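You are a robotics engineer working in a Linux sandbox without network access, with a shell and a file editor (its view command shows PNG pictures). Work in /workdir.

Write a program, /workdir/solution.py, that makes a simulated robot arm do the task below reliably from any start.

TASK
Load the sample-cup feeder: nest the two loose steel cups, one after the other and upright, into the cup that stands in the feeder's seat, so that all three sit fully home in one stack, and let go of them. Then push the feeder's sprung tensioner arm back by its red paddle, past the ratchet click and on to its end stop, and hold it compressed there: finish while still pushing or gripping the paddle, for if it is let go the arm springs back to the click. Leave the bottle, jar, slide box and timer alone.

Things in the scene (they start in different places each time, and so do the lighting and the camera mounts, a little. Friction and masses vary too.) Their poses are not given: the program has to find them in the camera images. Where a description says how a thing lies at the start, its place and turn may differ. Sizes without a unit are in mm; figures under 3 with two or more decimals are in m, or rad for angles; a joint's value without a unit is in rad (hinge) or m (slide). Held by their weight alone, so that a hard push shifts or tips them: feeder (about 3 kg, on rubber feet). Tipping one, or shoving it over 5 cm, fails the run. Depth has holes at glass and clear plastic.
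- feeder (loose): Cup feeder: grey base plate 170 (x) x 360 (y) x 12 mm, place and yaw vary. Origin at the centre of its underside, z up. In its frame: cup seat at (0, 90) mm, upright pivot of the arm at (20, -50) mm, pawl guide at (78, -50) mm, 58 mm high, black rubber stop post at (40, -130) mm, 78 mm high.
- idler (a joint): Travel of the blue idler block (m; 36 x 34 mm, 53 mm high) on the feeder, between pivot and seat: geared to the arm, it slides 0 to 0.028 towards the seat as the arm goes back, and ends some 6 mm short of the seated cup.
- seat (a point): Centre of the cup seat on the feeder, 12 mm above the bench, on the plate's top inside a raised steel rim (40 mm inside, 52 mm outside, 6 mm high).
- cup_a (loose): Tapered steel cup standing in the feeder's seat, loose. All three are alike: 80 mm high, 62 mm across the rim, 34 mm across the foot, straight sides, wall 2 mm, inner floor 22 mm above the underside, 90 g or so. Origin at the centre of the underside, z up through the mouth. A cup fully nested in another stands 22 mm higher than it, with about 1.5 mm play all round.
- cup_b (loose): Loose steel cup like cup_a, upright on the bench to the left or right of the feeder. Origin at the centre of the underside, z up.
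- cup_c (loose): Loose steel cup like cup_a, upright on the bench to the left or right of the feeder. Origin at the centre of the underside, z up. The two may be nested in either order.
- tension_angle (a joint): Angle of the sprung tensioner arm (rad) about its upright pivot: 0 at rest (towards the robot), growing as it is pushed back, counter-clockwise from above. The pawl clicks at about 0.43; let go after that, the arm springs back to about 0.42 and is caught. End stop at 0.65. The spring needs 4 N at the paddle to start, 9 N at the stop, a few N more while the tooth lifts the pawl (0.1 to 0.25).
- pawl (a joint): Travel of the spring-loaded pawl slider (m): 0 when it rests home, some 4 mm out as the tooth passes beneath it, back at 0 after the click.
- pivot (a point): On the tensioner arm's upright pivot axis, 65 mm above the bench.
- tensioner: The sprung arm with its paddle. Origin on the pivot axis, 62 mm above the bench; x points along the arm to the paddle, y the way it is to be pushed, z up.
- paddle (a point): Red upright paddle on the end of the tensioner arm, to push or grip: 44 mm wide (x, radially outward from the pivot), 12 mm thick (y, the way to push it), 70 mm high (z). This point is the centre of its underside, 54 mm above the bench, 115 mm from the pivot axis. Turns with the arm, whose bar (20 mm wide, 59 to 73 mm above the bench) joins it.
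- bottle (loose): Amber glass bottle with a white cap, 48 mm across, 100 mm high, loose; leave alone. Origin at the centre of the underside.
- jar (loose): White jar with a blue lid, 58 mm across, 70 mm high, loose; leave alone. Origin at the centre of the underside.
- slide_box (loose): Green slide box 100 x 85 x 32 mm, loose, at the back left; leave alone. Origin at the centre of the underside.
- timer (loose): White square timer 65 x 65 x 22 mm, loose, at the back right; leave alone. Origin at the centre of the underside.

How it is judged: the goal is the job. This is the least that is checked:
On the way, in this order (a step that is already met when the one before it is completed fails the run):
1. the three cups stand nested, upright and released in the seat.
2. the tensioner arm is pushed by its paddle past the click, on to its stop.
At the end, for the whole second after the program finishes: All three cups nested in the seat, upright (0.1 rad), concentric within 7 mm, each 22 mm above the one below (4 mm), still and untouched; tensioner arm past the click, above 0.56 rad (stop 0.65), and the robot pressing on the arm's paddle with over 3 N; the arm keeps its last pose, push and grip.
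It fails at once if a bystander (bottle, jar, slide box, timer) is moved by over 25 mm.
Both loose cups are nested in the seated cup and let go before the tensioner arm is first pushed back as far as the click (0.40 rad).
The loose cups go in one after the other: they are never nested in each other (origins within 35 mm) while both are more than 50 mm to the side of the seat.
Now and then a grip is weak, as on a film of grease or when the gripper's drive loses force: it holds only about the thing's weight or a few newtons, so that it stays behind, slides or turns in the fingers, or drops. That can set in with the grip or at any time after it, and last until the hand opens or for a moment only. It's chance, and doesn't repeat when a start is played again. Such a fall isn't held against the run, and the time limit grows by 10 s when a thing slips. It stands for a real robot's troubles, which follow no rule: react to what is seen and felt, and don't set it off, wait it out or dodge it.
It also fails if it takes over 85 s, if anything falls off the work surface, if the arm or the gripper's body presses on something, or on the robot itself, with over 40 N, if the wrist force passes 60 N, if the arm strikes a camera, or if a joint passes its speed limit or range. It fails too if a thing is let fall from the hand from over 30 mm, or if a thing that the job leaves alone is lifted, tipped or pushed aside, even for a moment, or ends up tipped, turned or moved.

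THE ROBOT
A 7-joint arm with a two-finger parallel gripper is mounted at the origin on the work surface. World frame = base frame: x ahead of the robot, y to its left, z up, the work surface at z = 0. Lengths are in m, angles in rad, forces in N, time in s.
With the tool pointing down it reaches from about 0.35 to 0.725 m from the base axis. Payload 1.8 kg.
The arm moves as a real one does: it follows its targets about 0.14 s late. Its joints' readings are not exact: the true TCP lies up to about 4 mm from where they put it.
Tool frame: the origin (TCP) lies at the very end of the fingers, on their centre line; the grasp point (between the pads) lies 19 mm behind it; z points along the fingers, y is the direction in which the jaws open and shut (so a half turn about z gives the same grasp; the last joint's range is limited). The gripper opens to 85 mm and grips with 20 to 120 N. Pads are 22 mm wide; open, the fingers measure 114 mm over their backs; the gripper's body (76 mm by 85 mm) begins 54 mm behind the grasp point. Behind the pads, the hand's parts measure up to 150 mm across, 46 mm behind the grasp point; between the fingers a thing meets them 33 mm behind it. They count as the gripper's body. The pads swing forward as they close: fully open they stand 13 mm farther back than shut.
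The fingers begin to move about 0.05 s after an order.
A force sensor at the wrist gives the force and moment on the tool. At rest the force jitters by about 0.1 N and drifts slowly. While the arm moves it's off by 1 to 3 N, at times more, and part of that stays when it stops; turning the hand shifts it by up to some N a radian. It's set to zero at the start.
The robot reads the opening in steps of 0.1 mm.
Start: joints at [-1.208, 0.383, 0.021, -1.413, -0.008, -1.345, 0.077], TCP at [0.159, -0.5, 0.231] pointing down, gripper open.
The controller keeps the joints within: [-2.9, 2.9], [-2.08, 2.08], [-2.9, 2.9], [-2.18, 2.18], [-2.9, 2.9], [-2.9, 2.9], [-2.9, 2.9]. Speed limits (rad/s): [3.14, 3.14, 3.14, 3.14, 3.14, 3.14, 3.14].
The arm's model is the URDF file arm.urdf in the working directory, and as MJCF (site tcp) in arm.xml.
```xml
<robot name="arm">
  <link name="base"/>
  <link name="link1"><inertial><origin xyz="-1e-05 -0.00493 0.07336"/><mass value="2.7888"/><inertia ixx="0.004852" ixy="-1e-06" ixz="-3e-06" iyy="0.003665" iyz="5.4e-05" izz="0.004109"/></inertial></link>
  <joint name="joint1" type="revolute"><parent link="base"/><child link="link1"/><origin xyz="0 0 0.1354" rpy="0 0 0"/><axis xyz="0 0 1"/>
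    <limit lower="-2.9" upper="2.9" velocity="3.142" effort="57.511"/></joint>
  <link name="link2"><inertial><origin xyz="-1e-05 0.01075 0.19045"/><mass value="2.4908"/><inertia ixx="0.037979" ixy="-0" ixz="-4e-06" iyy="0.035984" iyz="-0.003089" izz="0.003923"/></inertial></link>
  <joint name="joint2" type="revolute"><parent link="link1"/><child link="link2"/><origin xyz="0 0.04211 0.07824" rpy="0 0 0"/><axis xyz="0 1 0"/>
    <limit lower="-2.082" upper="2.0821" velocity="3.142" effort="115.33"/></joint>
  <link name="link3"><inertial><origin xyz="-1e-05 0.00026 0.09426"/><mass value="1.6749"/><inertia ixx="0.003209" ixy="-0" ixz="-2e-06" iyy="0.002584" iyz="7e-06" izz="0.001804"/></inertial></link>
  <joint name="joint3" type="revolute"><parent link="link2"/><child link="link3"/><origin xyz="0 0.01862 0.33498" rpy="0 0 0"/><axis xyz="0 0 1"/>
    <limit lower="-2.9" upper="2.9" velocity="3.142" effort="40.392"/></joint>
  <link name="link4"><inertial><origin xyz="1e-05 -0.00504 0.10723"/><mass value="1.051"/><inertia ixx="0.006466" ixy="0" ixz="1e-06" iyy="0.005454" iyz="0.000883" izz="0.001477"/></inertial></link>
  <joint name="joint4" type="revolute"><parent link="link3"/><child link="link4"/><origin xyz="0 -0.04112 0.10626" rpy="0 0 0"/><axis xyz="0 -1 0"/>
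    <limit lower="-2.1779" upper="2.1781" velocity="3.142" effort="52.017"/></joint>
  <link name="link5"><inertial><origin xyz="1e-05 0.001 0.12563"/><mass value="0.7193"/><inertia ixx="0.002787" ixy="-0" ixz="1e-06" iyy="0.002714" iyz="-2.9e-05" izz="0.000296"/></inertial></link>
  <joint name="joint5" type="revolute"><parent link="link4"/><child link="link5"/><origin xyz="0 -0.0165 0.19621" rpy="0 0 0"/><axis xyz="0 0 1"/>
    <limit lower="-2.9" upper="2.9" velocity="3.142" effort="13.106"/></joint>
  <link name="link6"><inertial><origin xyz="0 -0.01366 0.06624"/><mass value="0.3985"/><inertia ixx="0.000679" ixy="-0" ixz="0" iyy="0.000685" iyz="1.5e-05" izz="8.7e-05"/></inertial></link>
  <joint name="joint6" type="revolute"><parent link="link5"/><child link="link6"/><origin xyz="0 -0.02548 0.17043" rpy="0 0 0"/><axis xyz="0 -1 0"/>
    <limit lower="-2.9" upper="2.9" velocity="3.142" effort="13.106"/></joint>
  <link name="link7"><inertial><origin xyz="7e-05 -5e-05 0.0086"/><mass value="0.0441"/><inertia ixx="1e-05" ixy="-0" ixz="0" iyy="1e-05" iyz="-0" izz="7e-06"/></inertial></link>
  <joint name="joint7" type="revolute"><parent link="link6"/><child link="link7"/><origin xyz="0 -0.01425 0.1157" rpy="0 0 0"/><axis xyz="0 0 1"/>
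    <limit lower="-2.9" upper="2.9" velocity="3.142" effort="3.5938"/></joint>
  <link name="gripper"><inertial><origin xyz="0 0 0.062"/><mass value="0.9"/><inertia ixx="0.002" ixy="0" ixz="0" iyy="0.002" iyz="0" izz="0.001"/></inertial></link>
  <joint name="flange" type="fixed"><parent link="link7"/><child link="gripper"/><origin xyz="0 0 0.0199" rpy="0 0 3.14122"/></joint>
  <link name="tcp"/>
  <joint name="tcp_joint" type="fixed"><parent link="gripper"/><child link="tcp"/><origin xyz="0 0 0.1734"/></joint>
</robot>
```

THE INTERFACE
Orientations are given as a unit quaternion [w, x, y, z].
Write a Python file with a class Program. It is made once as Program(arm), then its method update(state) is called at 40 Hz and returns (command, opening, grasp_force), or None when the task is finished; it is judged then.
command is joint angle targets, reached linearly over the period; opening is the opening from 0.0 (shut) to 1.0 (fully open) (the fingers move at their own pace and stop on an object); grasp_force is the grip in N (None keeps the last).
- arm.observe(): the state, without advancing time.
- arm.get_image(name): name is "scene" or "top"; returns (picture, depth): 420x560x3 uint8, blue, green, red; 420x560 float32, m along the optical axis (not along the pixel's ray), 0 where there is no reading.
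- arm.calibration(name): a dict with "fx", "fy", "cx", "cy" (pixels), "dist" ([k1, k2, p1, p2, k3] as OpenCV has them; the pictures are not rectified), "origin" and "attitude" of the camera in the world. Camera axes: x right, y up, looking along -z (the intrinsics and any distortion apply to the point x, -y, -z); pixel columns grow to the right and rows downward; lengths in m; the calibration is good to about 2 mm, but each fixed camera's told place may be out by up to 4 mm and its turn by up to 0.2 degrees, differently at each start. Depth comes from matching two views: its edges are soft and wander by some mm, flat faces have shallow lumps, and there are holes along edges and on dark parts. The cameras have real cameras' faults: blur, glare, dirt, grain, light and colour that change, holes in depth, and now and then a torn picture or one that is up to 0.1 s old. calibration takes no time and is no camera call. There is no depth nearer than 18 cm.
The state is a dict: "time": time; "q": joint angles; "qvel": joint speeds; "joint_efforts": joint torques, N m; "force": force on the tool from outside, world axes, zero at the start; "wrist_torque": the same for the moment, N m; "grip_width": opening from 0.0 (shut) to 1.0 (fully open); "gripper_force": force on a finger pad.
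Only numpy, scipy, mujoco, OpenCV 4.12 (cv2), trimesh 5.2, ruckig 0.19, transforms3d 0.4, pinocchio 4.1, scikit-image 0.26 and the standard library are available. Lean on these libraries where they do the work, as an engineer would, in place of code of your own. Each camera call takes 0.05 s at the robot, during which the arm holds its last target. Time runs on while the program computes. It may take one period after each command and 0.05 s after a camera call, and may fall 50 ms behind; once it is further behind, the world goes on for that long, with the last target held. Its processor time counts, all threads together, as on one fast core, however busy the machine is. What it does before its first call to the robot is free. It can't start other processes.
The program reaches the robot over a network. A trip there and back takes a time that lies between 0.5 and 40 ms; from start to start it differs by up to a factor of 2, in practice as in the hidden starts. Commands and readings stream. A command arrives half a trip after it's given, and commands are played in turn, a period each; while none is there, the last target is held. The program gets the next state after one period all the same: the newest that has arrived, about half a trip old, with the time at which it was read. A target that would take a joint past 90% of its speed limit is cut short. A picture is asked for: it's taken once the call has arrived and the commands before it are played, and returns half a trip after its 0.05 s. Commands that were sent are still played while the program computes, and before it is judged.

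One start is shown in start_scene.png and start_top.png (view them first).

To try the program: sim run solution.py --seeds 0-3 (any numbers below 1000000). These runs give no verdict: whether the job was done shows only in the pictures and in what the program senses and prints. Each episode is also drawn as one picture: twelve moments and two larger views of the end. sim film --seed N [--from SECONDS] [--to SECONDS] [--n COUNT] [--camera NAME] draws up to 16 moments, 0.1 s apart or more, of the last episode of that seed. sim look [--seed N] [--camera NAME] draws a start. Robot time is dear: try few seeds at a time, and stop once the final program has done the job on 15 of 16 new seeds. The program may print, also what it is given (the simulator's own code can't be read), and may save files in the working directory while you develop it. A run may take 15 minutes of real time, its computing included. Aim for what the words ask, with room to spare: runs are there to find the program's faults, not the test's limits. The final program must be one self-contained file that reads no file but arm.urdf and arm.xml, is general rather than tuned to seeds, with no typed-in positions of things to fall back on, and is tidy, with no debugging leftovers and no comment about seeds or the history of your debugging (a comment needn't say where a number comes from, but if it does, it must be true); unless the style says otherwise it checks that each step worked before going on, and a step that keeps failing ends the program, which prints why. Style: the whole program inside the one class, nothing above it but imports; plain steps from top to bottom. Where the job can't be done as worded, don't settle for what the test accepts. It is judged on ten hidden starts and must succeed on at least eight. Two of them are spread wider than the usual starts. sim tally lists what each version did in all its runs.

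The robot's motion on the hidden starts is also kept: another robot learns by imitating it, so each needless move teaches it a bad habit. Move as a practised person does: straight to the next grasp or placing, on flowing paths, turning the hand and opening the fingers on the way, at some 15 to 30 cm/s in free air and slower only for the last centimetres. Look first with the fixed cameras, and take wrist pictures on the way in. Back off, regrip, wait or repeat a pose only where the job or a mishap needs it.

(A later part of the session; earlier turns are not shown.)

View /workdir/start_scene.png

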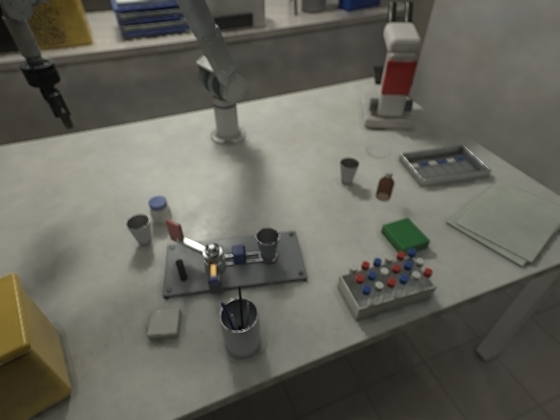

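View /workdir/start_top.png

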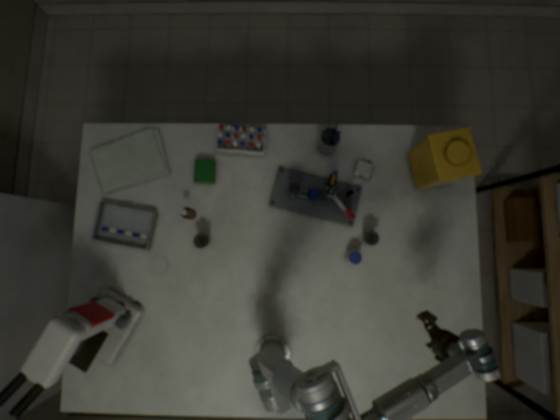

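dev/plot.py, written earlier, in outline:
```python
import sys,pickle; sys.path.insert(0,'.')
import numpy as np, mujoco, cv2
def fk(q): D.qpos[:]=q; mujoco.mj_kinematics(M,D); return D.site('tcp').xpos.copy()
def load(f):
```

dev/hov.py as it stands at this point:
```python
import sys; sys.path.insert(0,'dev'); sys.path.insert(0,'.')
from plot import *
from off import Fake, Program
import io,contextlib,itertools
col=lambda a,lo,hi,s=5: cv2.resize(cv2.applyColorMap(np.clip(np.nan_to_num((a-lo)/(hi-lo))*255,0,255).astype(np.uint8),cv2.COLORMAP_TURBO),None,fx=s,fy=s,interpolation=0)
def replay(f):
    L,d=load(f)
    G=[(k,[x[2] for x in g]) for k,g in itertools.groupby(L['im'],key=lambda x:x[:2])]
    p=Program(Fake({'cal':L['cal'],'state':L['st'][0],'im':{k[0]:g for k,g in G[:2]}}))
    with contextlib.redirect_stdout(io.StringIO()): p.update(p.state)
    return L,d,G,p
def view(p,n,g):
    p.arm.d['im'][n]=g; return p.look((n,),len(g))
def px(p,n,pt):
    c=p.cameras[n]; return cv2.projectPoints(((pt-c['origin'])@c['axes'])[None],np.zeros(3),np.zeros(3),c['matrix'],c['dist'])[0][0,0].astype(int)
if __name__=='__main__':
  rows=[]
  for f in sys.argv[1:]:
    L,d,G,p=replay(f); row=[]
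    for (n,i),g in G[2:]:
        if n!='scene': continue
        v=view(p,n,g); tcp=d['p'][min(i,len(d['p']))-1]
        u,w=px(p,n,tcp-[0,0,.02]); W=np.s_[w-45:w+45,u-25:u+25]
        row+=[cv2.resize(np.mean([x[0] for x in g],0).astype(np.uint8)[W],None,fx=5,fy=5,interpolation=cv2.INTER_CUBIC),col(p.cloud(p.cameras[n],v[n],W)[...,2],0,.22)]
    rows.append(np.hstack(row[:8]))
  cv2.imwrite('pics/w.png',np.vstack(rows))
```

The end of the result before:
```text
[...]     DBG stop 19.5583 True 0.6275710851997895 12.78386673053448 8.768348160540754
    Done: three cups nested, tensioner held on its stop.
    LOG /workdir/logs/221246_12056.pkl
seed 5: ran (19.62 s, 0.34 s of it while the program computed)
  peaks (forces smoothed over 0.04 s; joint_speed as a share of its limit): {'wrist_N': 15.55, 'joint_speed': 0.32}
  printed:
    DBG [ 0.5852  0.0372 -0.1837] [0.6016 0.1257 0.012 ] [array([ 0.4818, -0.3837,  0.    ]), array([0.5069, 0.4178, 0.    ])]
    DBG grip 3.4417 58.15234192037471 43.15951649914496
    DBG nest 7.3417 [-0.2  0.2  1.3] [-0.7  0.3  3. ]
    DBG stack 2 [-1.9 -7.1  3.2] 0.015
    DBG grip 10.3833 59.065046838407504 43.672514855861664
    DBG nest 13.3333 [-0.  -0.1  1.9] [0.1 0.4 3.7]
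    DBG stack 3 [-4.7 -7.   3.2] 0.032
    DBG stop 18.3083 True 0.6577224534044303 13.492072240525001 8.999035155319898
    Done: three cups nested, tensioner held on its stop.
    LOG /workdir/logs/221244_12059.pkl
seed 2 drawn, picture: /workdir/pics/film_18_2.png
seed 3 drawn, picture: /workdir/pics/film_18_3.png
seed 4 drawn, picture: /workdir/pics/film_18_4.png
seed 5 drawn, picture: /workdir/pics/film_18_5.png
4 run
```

```bash
cd /workdir; python dev/plot.py logs/221264_12058.pkl; cp pics/p.png pics/p2.png; python dev/plot.py logs/221260_12057.pkl; python - <<'E'
import sys; sys.path.insert(0,'dev')
from plot import *
np.set_printoptions(linewidth=200,suppress=True)
for f,a,b in (('logs/221264_12058.pkl',9.7,11),('logs/221260_12057.pkl',5.1,6.4)):
    L,d=load(f); k=(d['t']>a)&(d['t']<b)
    print(np.c_[d['t'],d['p'][:,2]*1000,d['w'],d['gf'],d['F'][:,2]][k].round(2))
E
```

View /workdir/pics/p2.png

View /workdir/pics/film_18_5.png

```text
[[  9.72  60.9   85.01   0.     0.25]
 [  9.74  60.28  85.01   0.    -0.35]
 [  9.77  59.78  85.01   0.    -0.15]
 [  9.79  59.45  83.58   0.     0.03]
 [  9.82  59.19  80.58   0.    -0.4 ]
 [  9.84  58.97  77.32   0.     0.03]
 [  9.87  58.82  73.93   0.    -0.07]
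 [  9.89  58.72  70.54   0.    -0.32]
 [  9.92  58.58  67.15   0.    -0.28]
 [  9.94  58.52  63.63   0.16   0.  ]
 [  9.97  58.63  59.98  15.63   9.75]
 [  9.99  59.47  58.54  43.04   0.67]
 [ 10.02  59.21  58.54  43.76  12.71]
 [ 10.04  59.34  58.54  42.87   3.59]
 [ 10.07  59.27  58.54  43.4    8.8 ]
 [ 10.09  59.31  58.54  43.19   6.37]
 [ 10.12  59.26  58.54  43.42   7.64]
 [ 10.14  59.29  58.54  43.23   5.97]
 [ 10.17  59.02  58.02  42.59   2.72]
 [ 10.19  58.71  58.02  43.18   3.08]
 [ 10.22  58.7   58.02  42.91   0.72]
 [ 10.24  58.53  58.93  16.63  -0.5 ]
 [ 10.27  58.32  59.46   7.74  -0.76]
 [ 10.29  58.44  59.72   3.74  -0.82]
 [ 10.32  58.68  59.72   3.42  -0.46]
 [ 10.34  58.87  59.72   2.51  -0.57]
 [ 10.37  59.46  59.72   2.42  -1.56]
 [ 10.39  60.89  59.72   2.35  -1.57]
 [ 10.42  63.29  59.72   2.17  -1.62]
 [ 10.44  66.62  59.72   1.87  -1.51]
 [ 10.47  70.58  59.72   1.78  -1.3 ]
 [ 10.49  74.99  59.72   1.64  -0.87]
 [ 10.52  79.69  57.37   0.    -0.54]
 [ 10.54  84.7   53.72   0.    -1.61]
 [ 10.57  90.13  49.94   0.    -1.37]
 [ 10.59  95.82  46.16   0.    -0.64]
 [ 10.62 101.75  42.25   0.    -0.99]
 [ 10.64 107.94  38.33   0.    -1.37]
 [ 10.67 114.43  34.42   0.    -1.08]
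 [ 10.69 121.06  30.51   0.    -0.02]
 [ 10.72 127.56  26.6    0.     0.28]
 [ 10.74 133.77  22.56   0.     0.45]
 [ 10.77 139.47  18.51   0.     0.87]
 [ 10.79 144.48  14.6    0.     1.05]
 [ 10.82 148.67  10.56   0.     1.22]
 [ 10.84 152.04   6.52   0.     0.92]
 [ 10.87 154.56   2.48   0.     0.74]
 [ 10.89 156.4    0.39   0.     1.06]
 [ 10.92 157.66   0.13   0.     0.68]
 [ 10.94 158.57   0.     0.     0.08]
 [ 10.97 159.18   1.43   0.     0.01]
 [ 10.99 159.66   4.69   0.    -0.08]]
[[  5.12  58.95  73.93   0.    -0.38]
 [  5.14  58.78  70.54   0.    -0.37]
 [  5.17  58.66  67.15   0.    -0.81]
 [  5.19  58.55  63.63   0.27  -0.12]
 [  5.22  58.67  59.98  14.37   8.65]
 [  5.24  59.34  58.54  42.75   4.64]
 [  5.27  59.27  58.54  42.88  11.87]
 [  5.29  59.27  58.54  42.35   8.27]
 [  5.32  59.29  58.54  42.62  10.08]
 [  5.34  59.26  58.54  42.54  10.39]
 [  5.37  59.29  58.54  42.5    8.92]
 [  5.39  59.26  58.54  42.63  10.87]
 [  5.42  59.29  58.54  42.45   8.82]
 [  5.44  59.25  58.54  42.6   10.67]
 [  5.47  59.3   58.54  42.49   9.17]
 [  5.49  59.26  58.54  42.57   9.88]
 [  5.52  59.27  58.54  42.52   9.37]
 [  5.54  59.35  58.54  42.26   5.64]
 [  5.57  59.47  58.54  42.46   1.42]
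 [  5.59  59.47  58.54  43.05  -2.24]
 [  5.62  59.84  58.54  43.09  -3.5 ]
 [  5.64  61.23  58.54  43.1   -3.37]
 [  5.67  63.52  58.54  43.11  -2.6 ]
 [  5.69  66.72  58.54  43.12  -2.44]
 [  5.72  70.6   58.54  43.12  -1.55]
 [  5.74  74.92  58.54  43.12  -1.65]
 [  5.77  79.51  58.54  43.13  -2.44]
 [  5.79  84.53  58.54  43.13  -2.55]
 [  5.82  89.74  58.54  43.13  -2.36]
 [  5.84  95.35  58.54  43.13  -2.29]
 [  5.87 101.26  58.54  43.13  -2.27]
 [  5.89 107.48  58.54  43.13  -1.69]
 [  5.92 113.92  58.54  43.13  -2.17]
 [  5.94 120.53  58.54  43.13  -1.83]
 [  5.97 127.24  58.54  43.13  -1.27]
 [  5.99 134.    58.54  43.13  -1.62]
 [  6.02 140.69  58.54  43.13  -1.92]
 [  6.04 147.24  58.54  43.13  -0.71]
 [  6.07 153.67  58.54  43.14  -1.1 ]
 [  6.09 159.83  58.54  43.14  -1.05]
 [  6.12 165.72  58.54  43.14  -0.73]
 [  6.14 171.19  58.54  43.14  -0.8 ]
 [  6.17 176.26  58.54  43.13  -0.71]
 [  6.19 180.97  58.54  43.13  -0.79]
 [  6.22 185.36  58.54  43.14  -0.87]
 [  6.24 189.36  58.54  43.14  -0.22]
 [  6.27 192.83  58.54  43.14  -0.86]
 [  6.29 195.79  58.54  43.14  -0.58]
 [  6.32 198.22  58.54  43.14  -1.23]
 [  6.34 200.23  58.54  43.14  -1.46]
 [  6.37 201.78  58.54  43.13  -1.22]
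 [  6.39 203.14  58.54  43.14  -1.99]]
```

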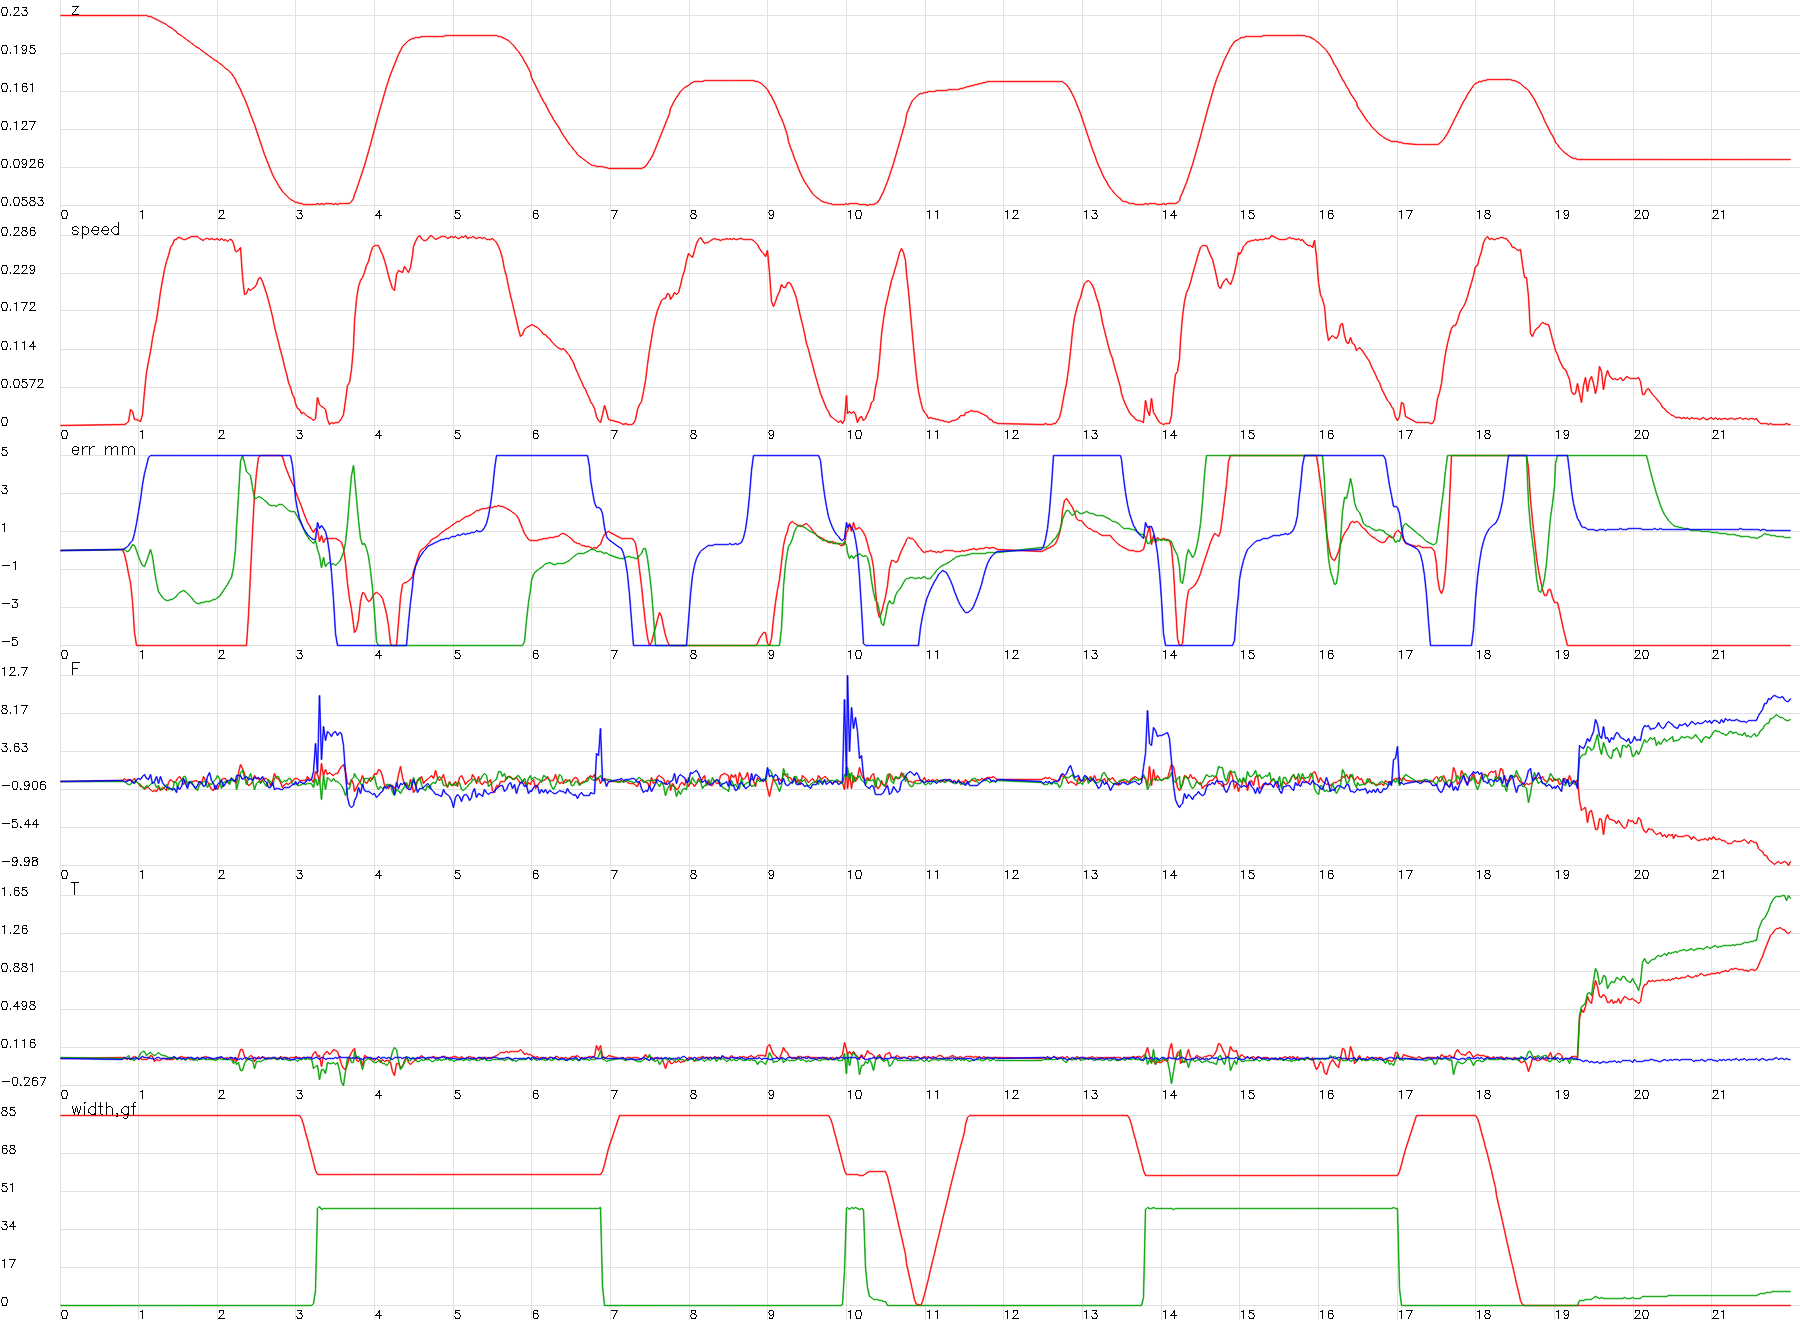

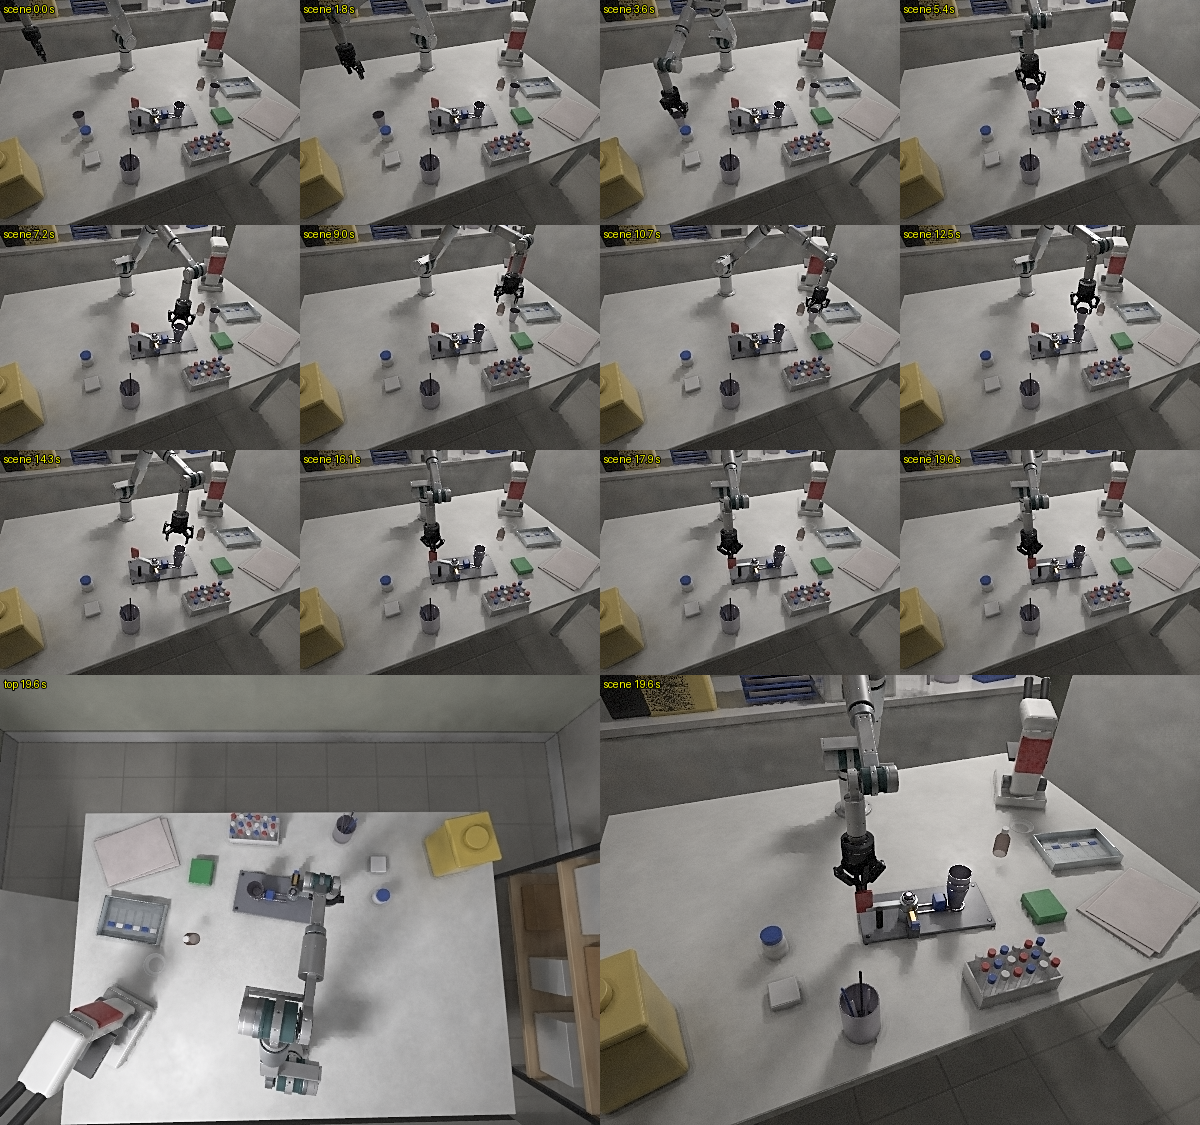

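```bash
cd /workdir; python - <<'E'
import sys; sys.path.insert(0,'dev')
from plot import *
np.set_printoptions(linewidth=200,suppress=True)
for f in ('logs/221260_12057.pkl','logs/221244_12059.pkl','logs/221246_12056.pkl'):
    L,d=load(f); k=(d['gf']>20); w=d['w'].copy(); ch=np.r_[True,np.diff(w)!=0]&k
    print(f);print(np.c_[d['t'],d['p'][:,2]*1000,d['w'],d['gf'],d['F']][ch].round(2))
E
python dev/hov.py logs/221260_12057.pkl | grep -v DBG; cp pics/w.png pics/w3.png;python dev/hov.py logs/221244_12059.pkl logs/221246_12056.pkl
```

View /workdir/pics/w3.png

View /workdir/pics/w.png

```text
logs/221260_12057.pkl
[[  5.24  59.34  58.54  42.75   0.68   0.47   4.64]
 [  7.02 209.48  57.89  44.47   0.4   -0.79  -1.62]
 [  7.04 209.47  58.02  45.83   0.1   -1.09  -1.78]
 [  7.17 209.54  57.63  46.7   -0.5   -0.39  -2.29]
 [ 13.88  59.45  58.15  42.94   0.1    0.03   2.7 ]
 [ 14.06  59.14  58.02  42.74  -0.88   0.26   3.33]
 [ 14.13  58.83  58.67  24.34   0.19  -0.01  -0.46]
 [ 14.93 195.94  58.02  40.44  -1.26  -0.16  -0.8 ]
 [ 14.96 199.26  57.89  43.33  -0.78   1.34  -1.1 ]]
logs/221244_12059.pkl
[[ 3.39 59.28 58.15 42.87  0.7  -0.27  3.48]
 [10.33 59.05 59.98 27.68 -0.87  0.91 12.15]
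 [10.36 59.73 59.07 43.1   0.98 -0.65  0.12]]
logs/221246_12056.pkl
[[ 3.43 58.95 59.98 24.94  0.9   1.04 13.42]
 [ 3.46 59.61 58.93 43.02  1.92 -0.5   0.13]
 [11.23 59.51 58.67 43.06  0.97 -0.04  6.88]
 [11.58 59.88 58.54 43.02  1.03 -0.97 -1.72]]
Traceback (most recent call last):
  File "/workdir/dev/hov.py", line 24, in <module>
    row+=[cv2.resize(np.mean([x[0] for x in g],0).astype(np.uint8)[W],None,fx=5,fy=5,interpolation=cv2.INTER_CUBIC),col(p.cloud(p.cameras[n],v[n],W)[...,2],0,.22)]
                                                                                                                        ~~~~~~~^^^^^^^^^^^^^^^^^^^^^
TypeError: Program.cloud() takes 3 positional arguments but 4 were given
Traceback (most recent call last):
  File "/workdir/dev/hov.py", line 24, in <module>
    row+=[cv2.resize(np.mean([x[0] for x in g],0).astype(np.uint8)[W],None,fx=5,fy=5,interpolation=cv2.INTER_CUBIC),col(p.cloud(p.cameras[n],v[n],W)[...,2],0,.22)]
                                                                                                                        ~~~~~~~^^^^^^^^^^^^^^^^^^^^^
TypeError: Program.cloud() takes 3 positional arguments but 4 were given
```

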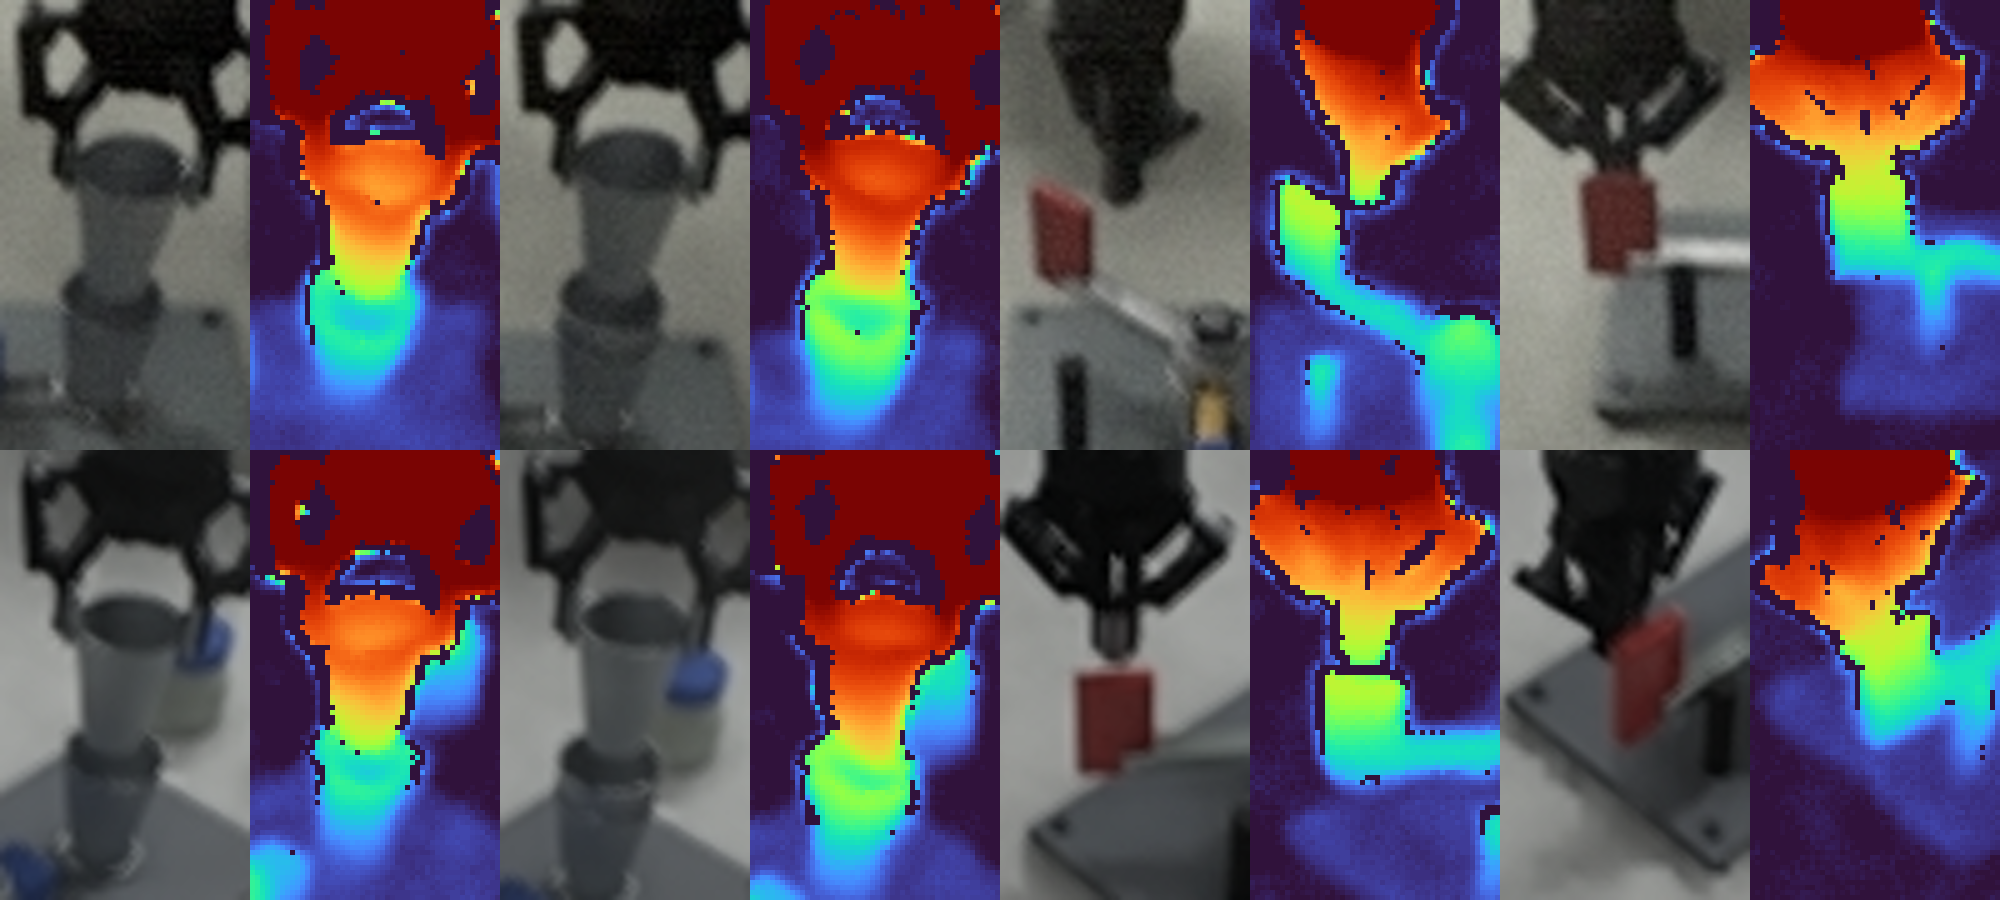

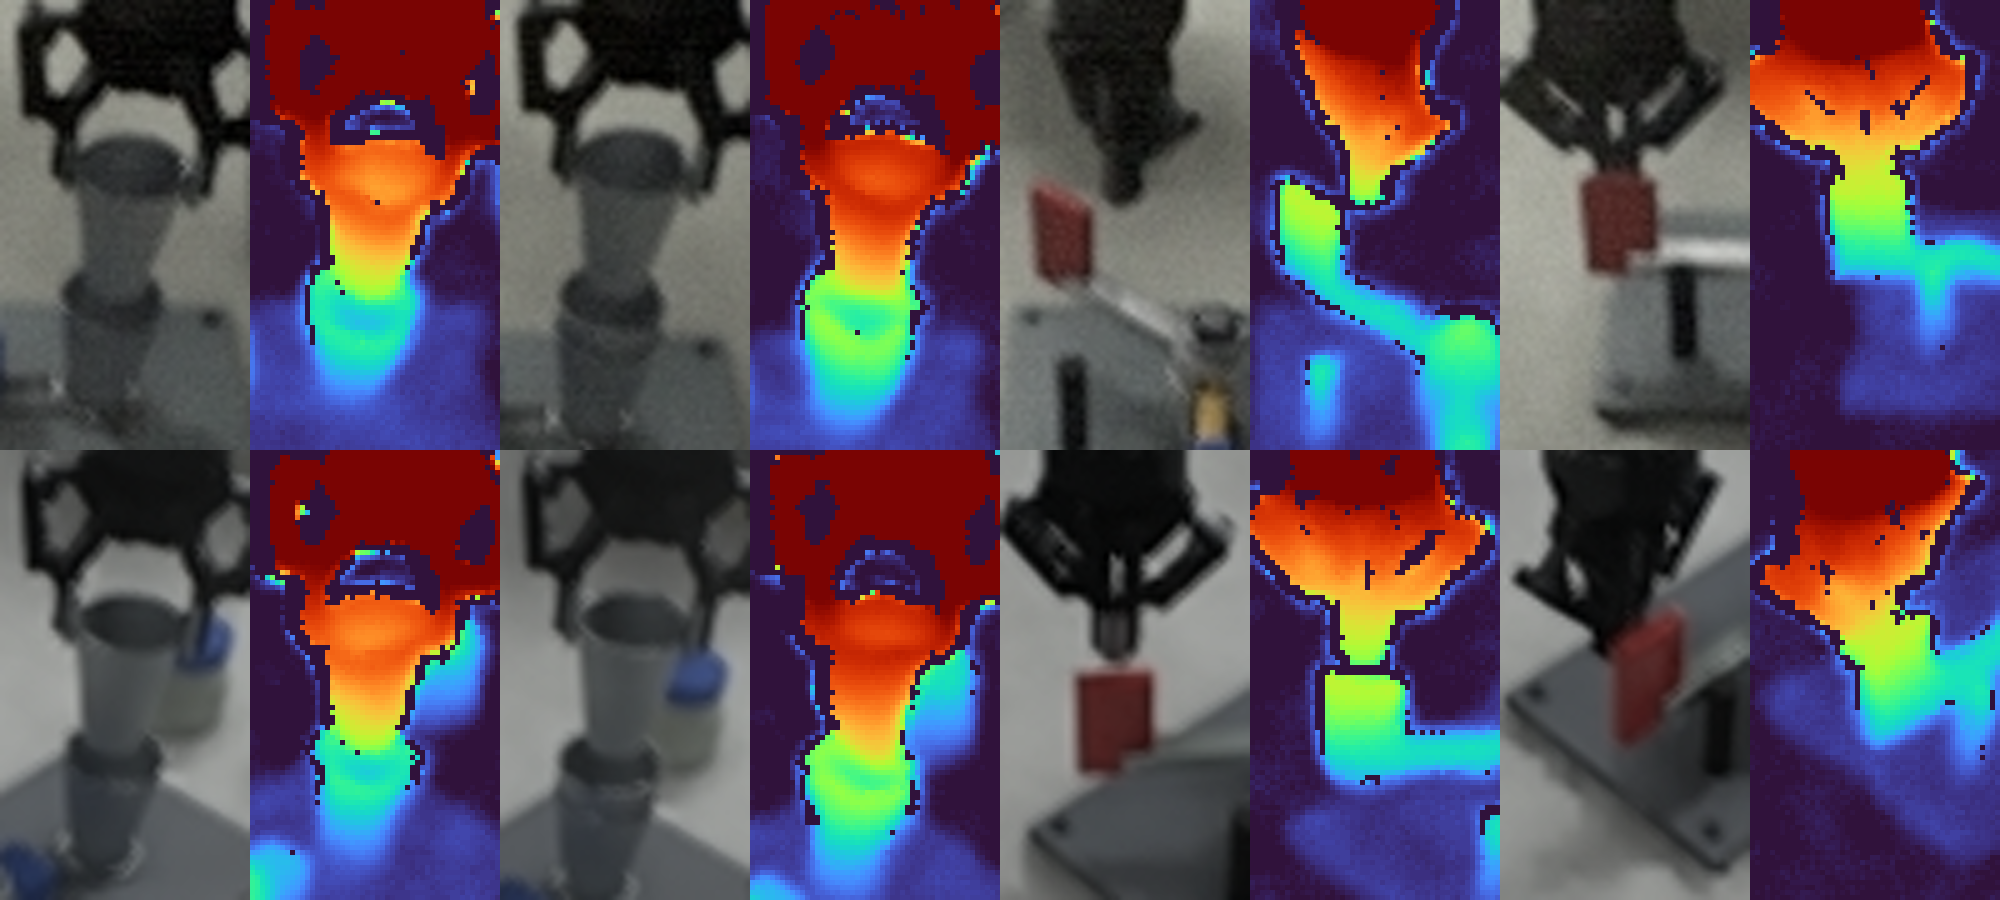

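```bash
cd /workdir; sed -i 's/p.cloud(p.cameras\[n\],v\[n\],W)/p.cloud(p.cameras[n],v[n])[W]/; s/rows.append(np.hstack(row\[:8\]))/rows.append(np.hstack((row+[row[0]*0]*8)[:8]))/' dev/hov.py; python dev/hov.py logs/221260_12057.pkl logs/221244_12059.pkl logs/221246_12056.pkl;  python dev/plot.py logs/221260_12057.pkl 4 20
```

View /workdir/pics/w.png

View /workdir/pics/p.png

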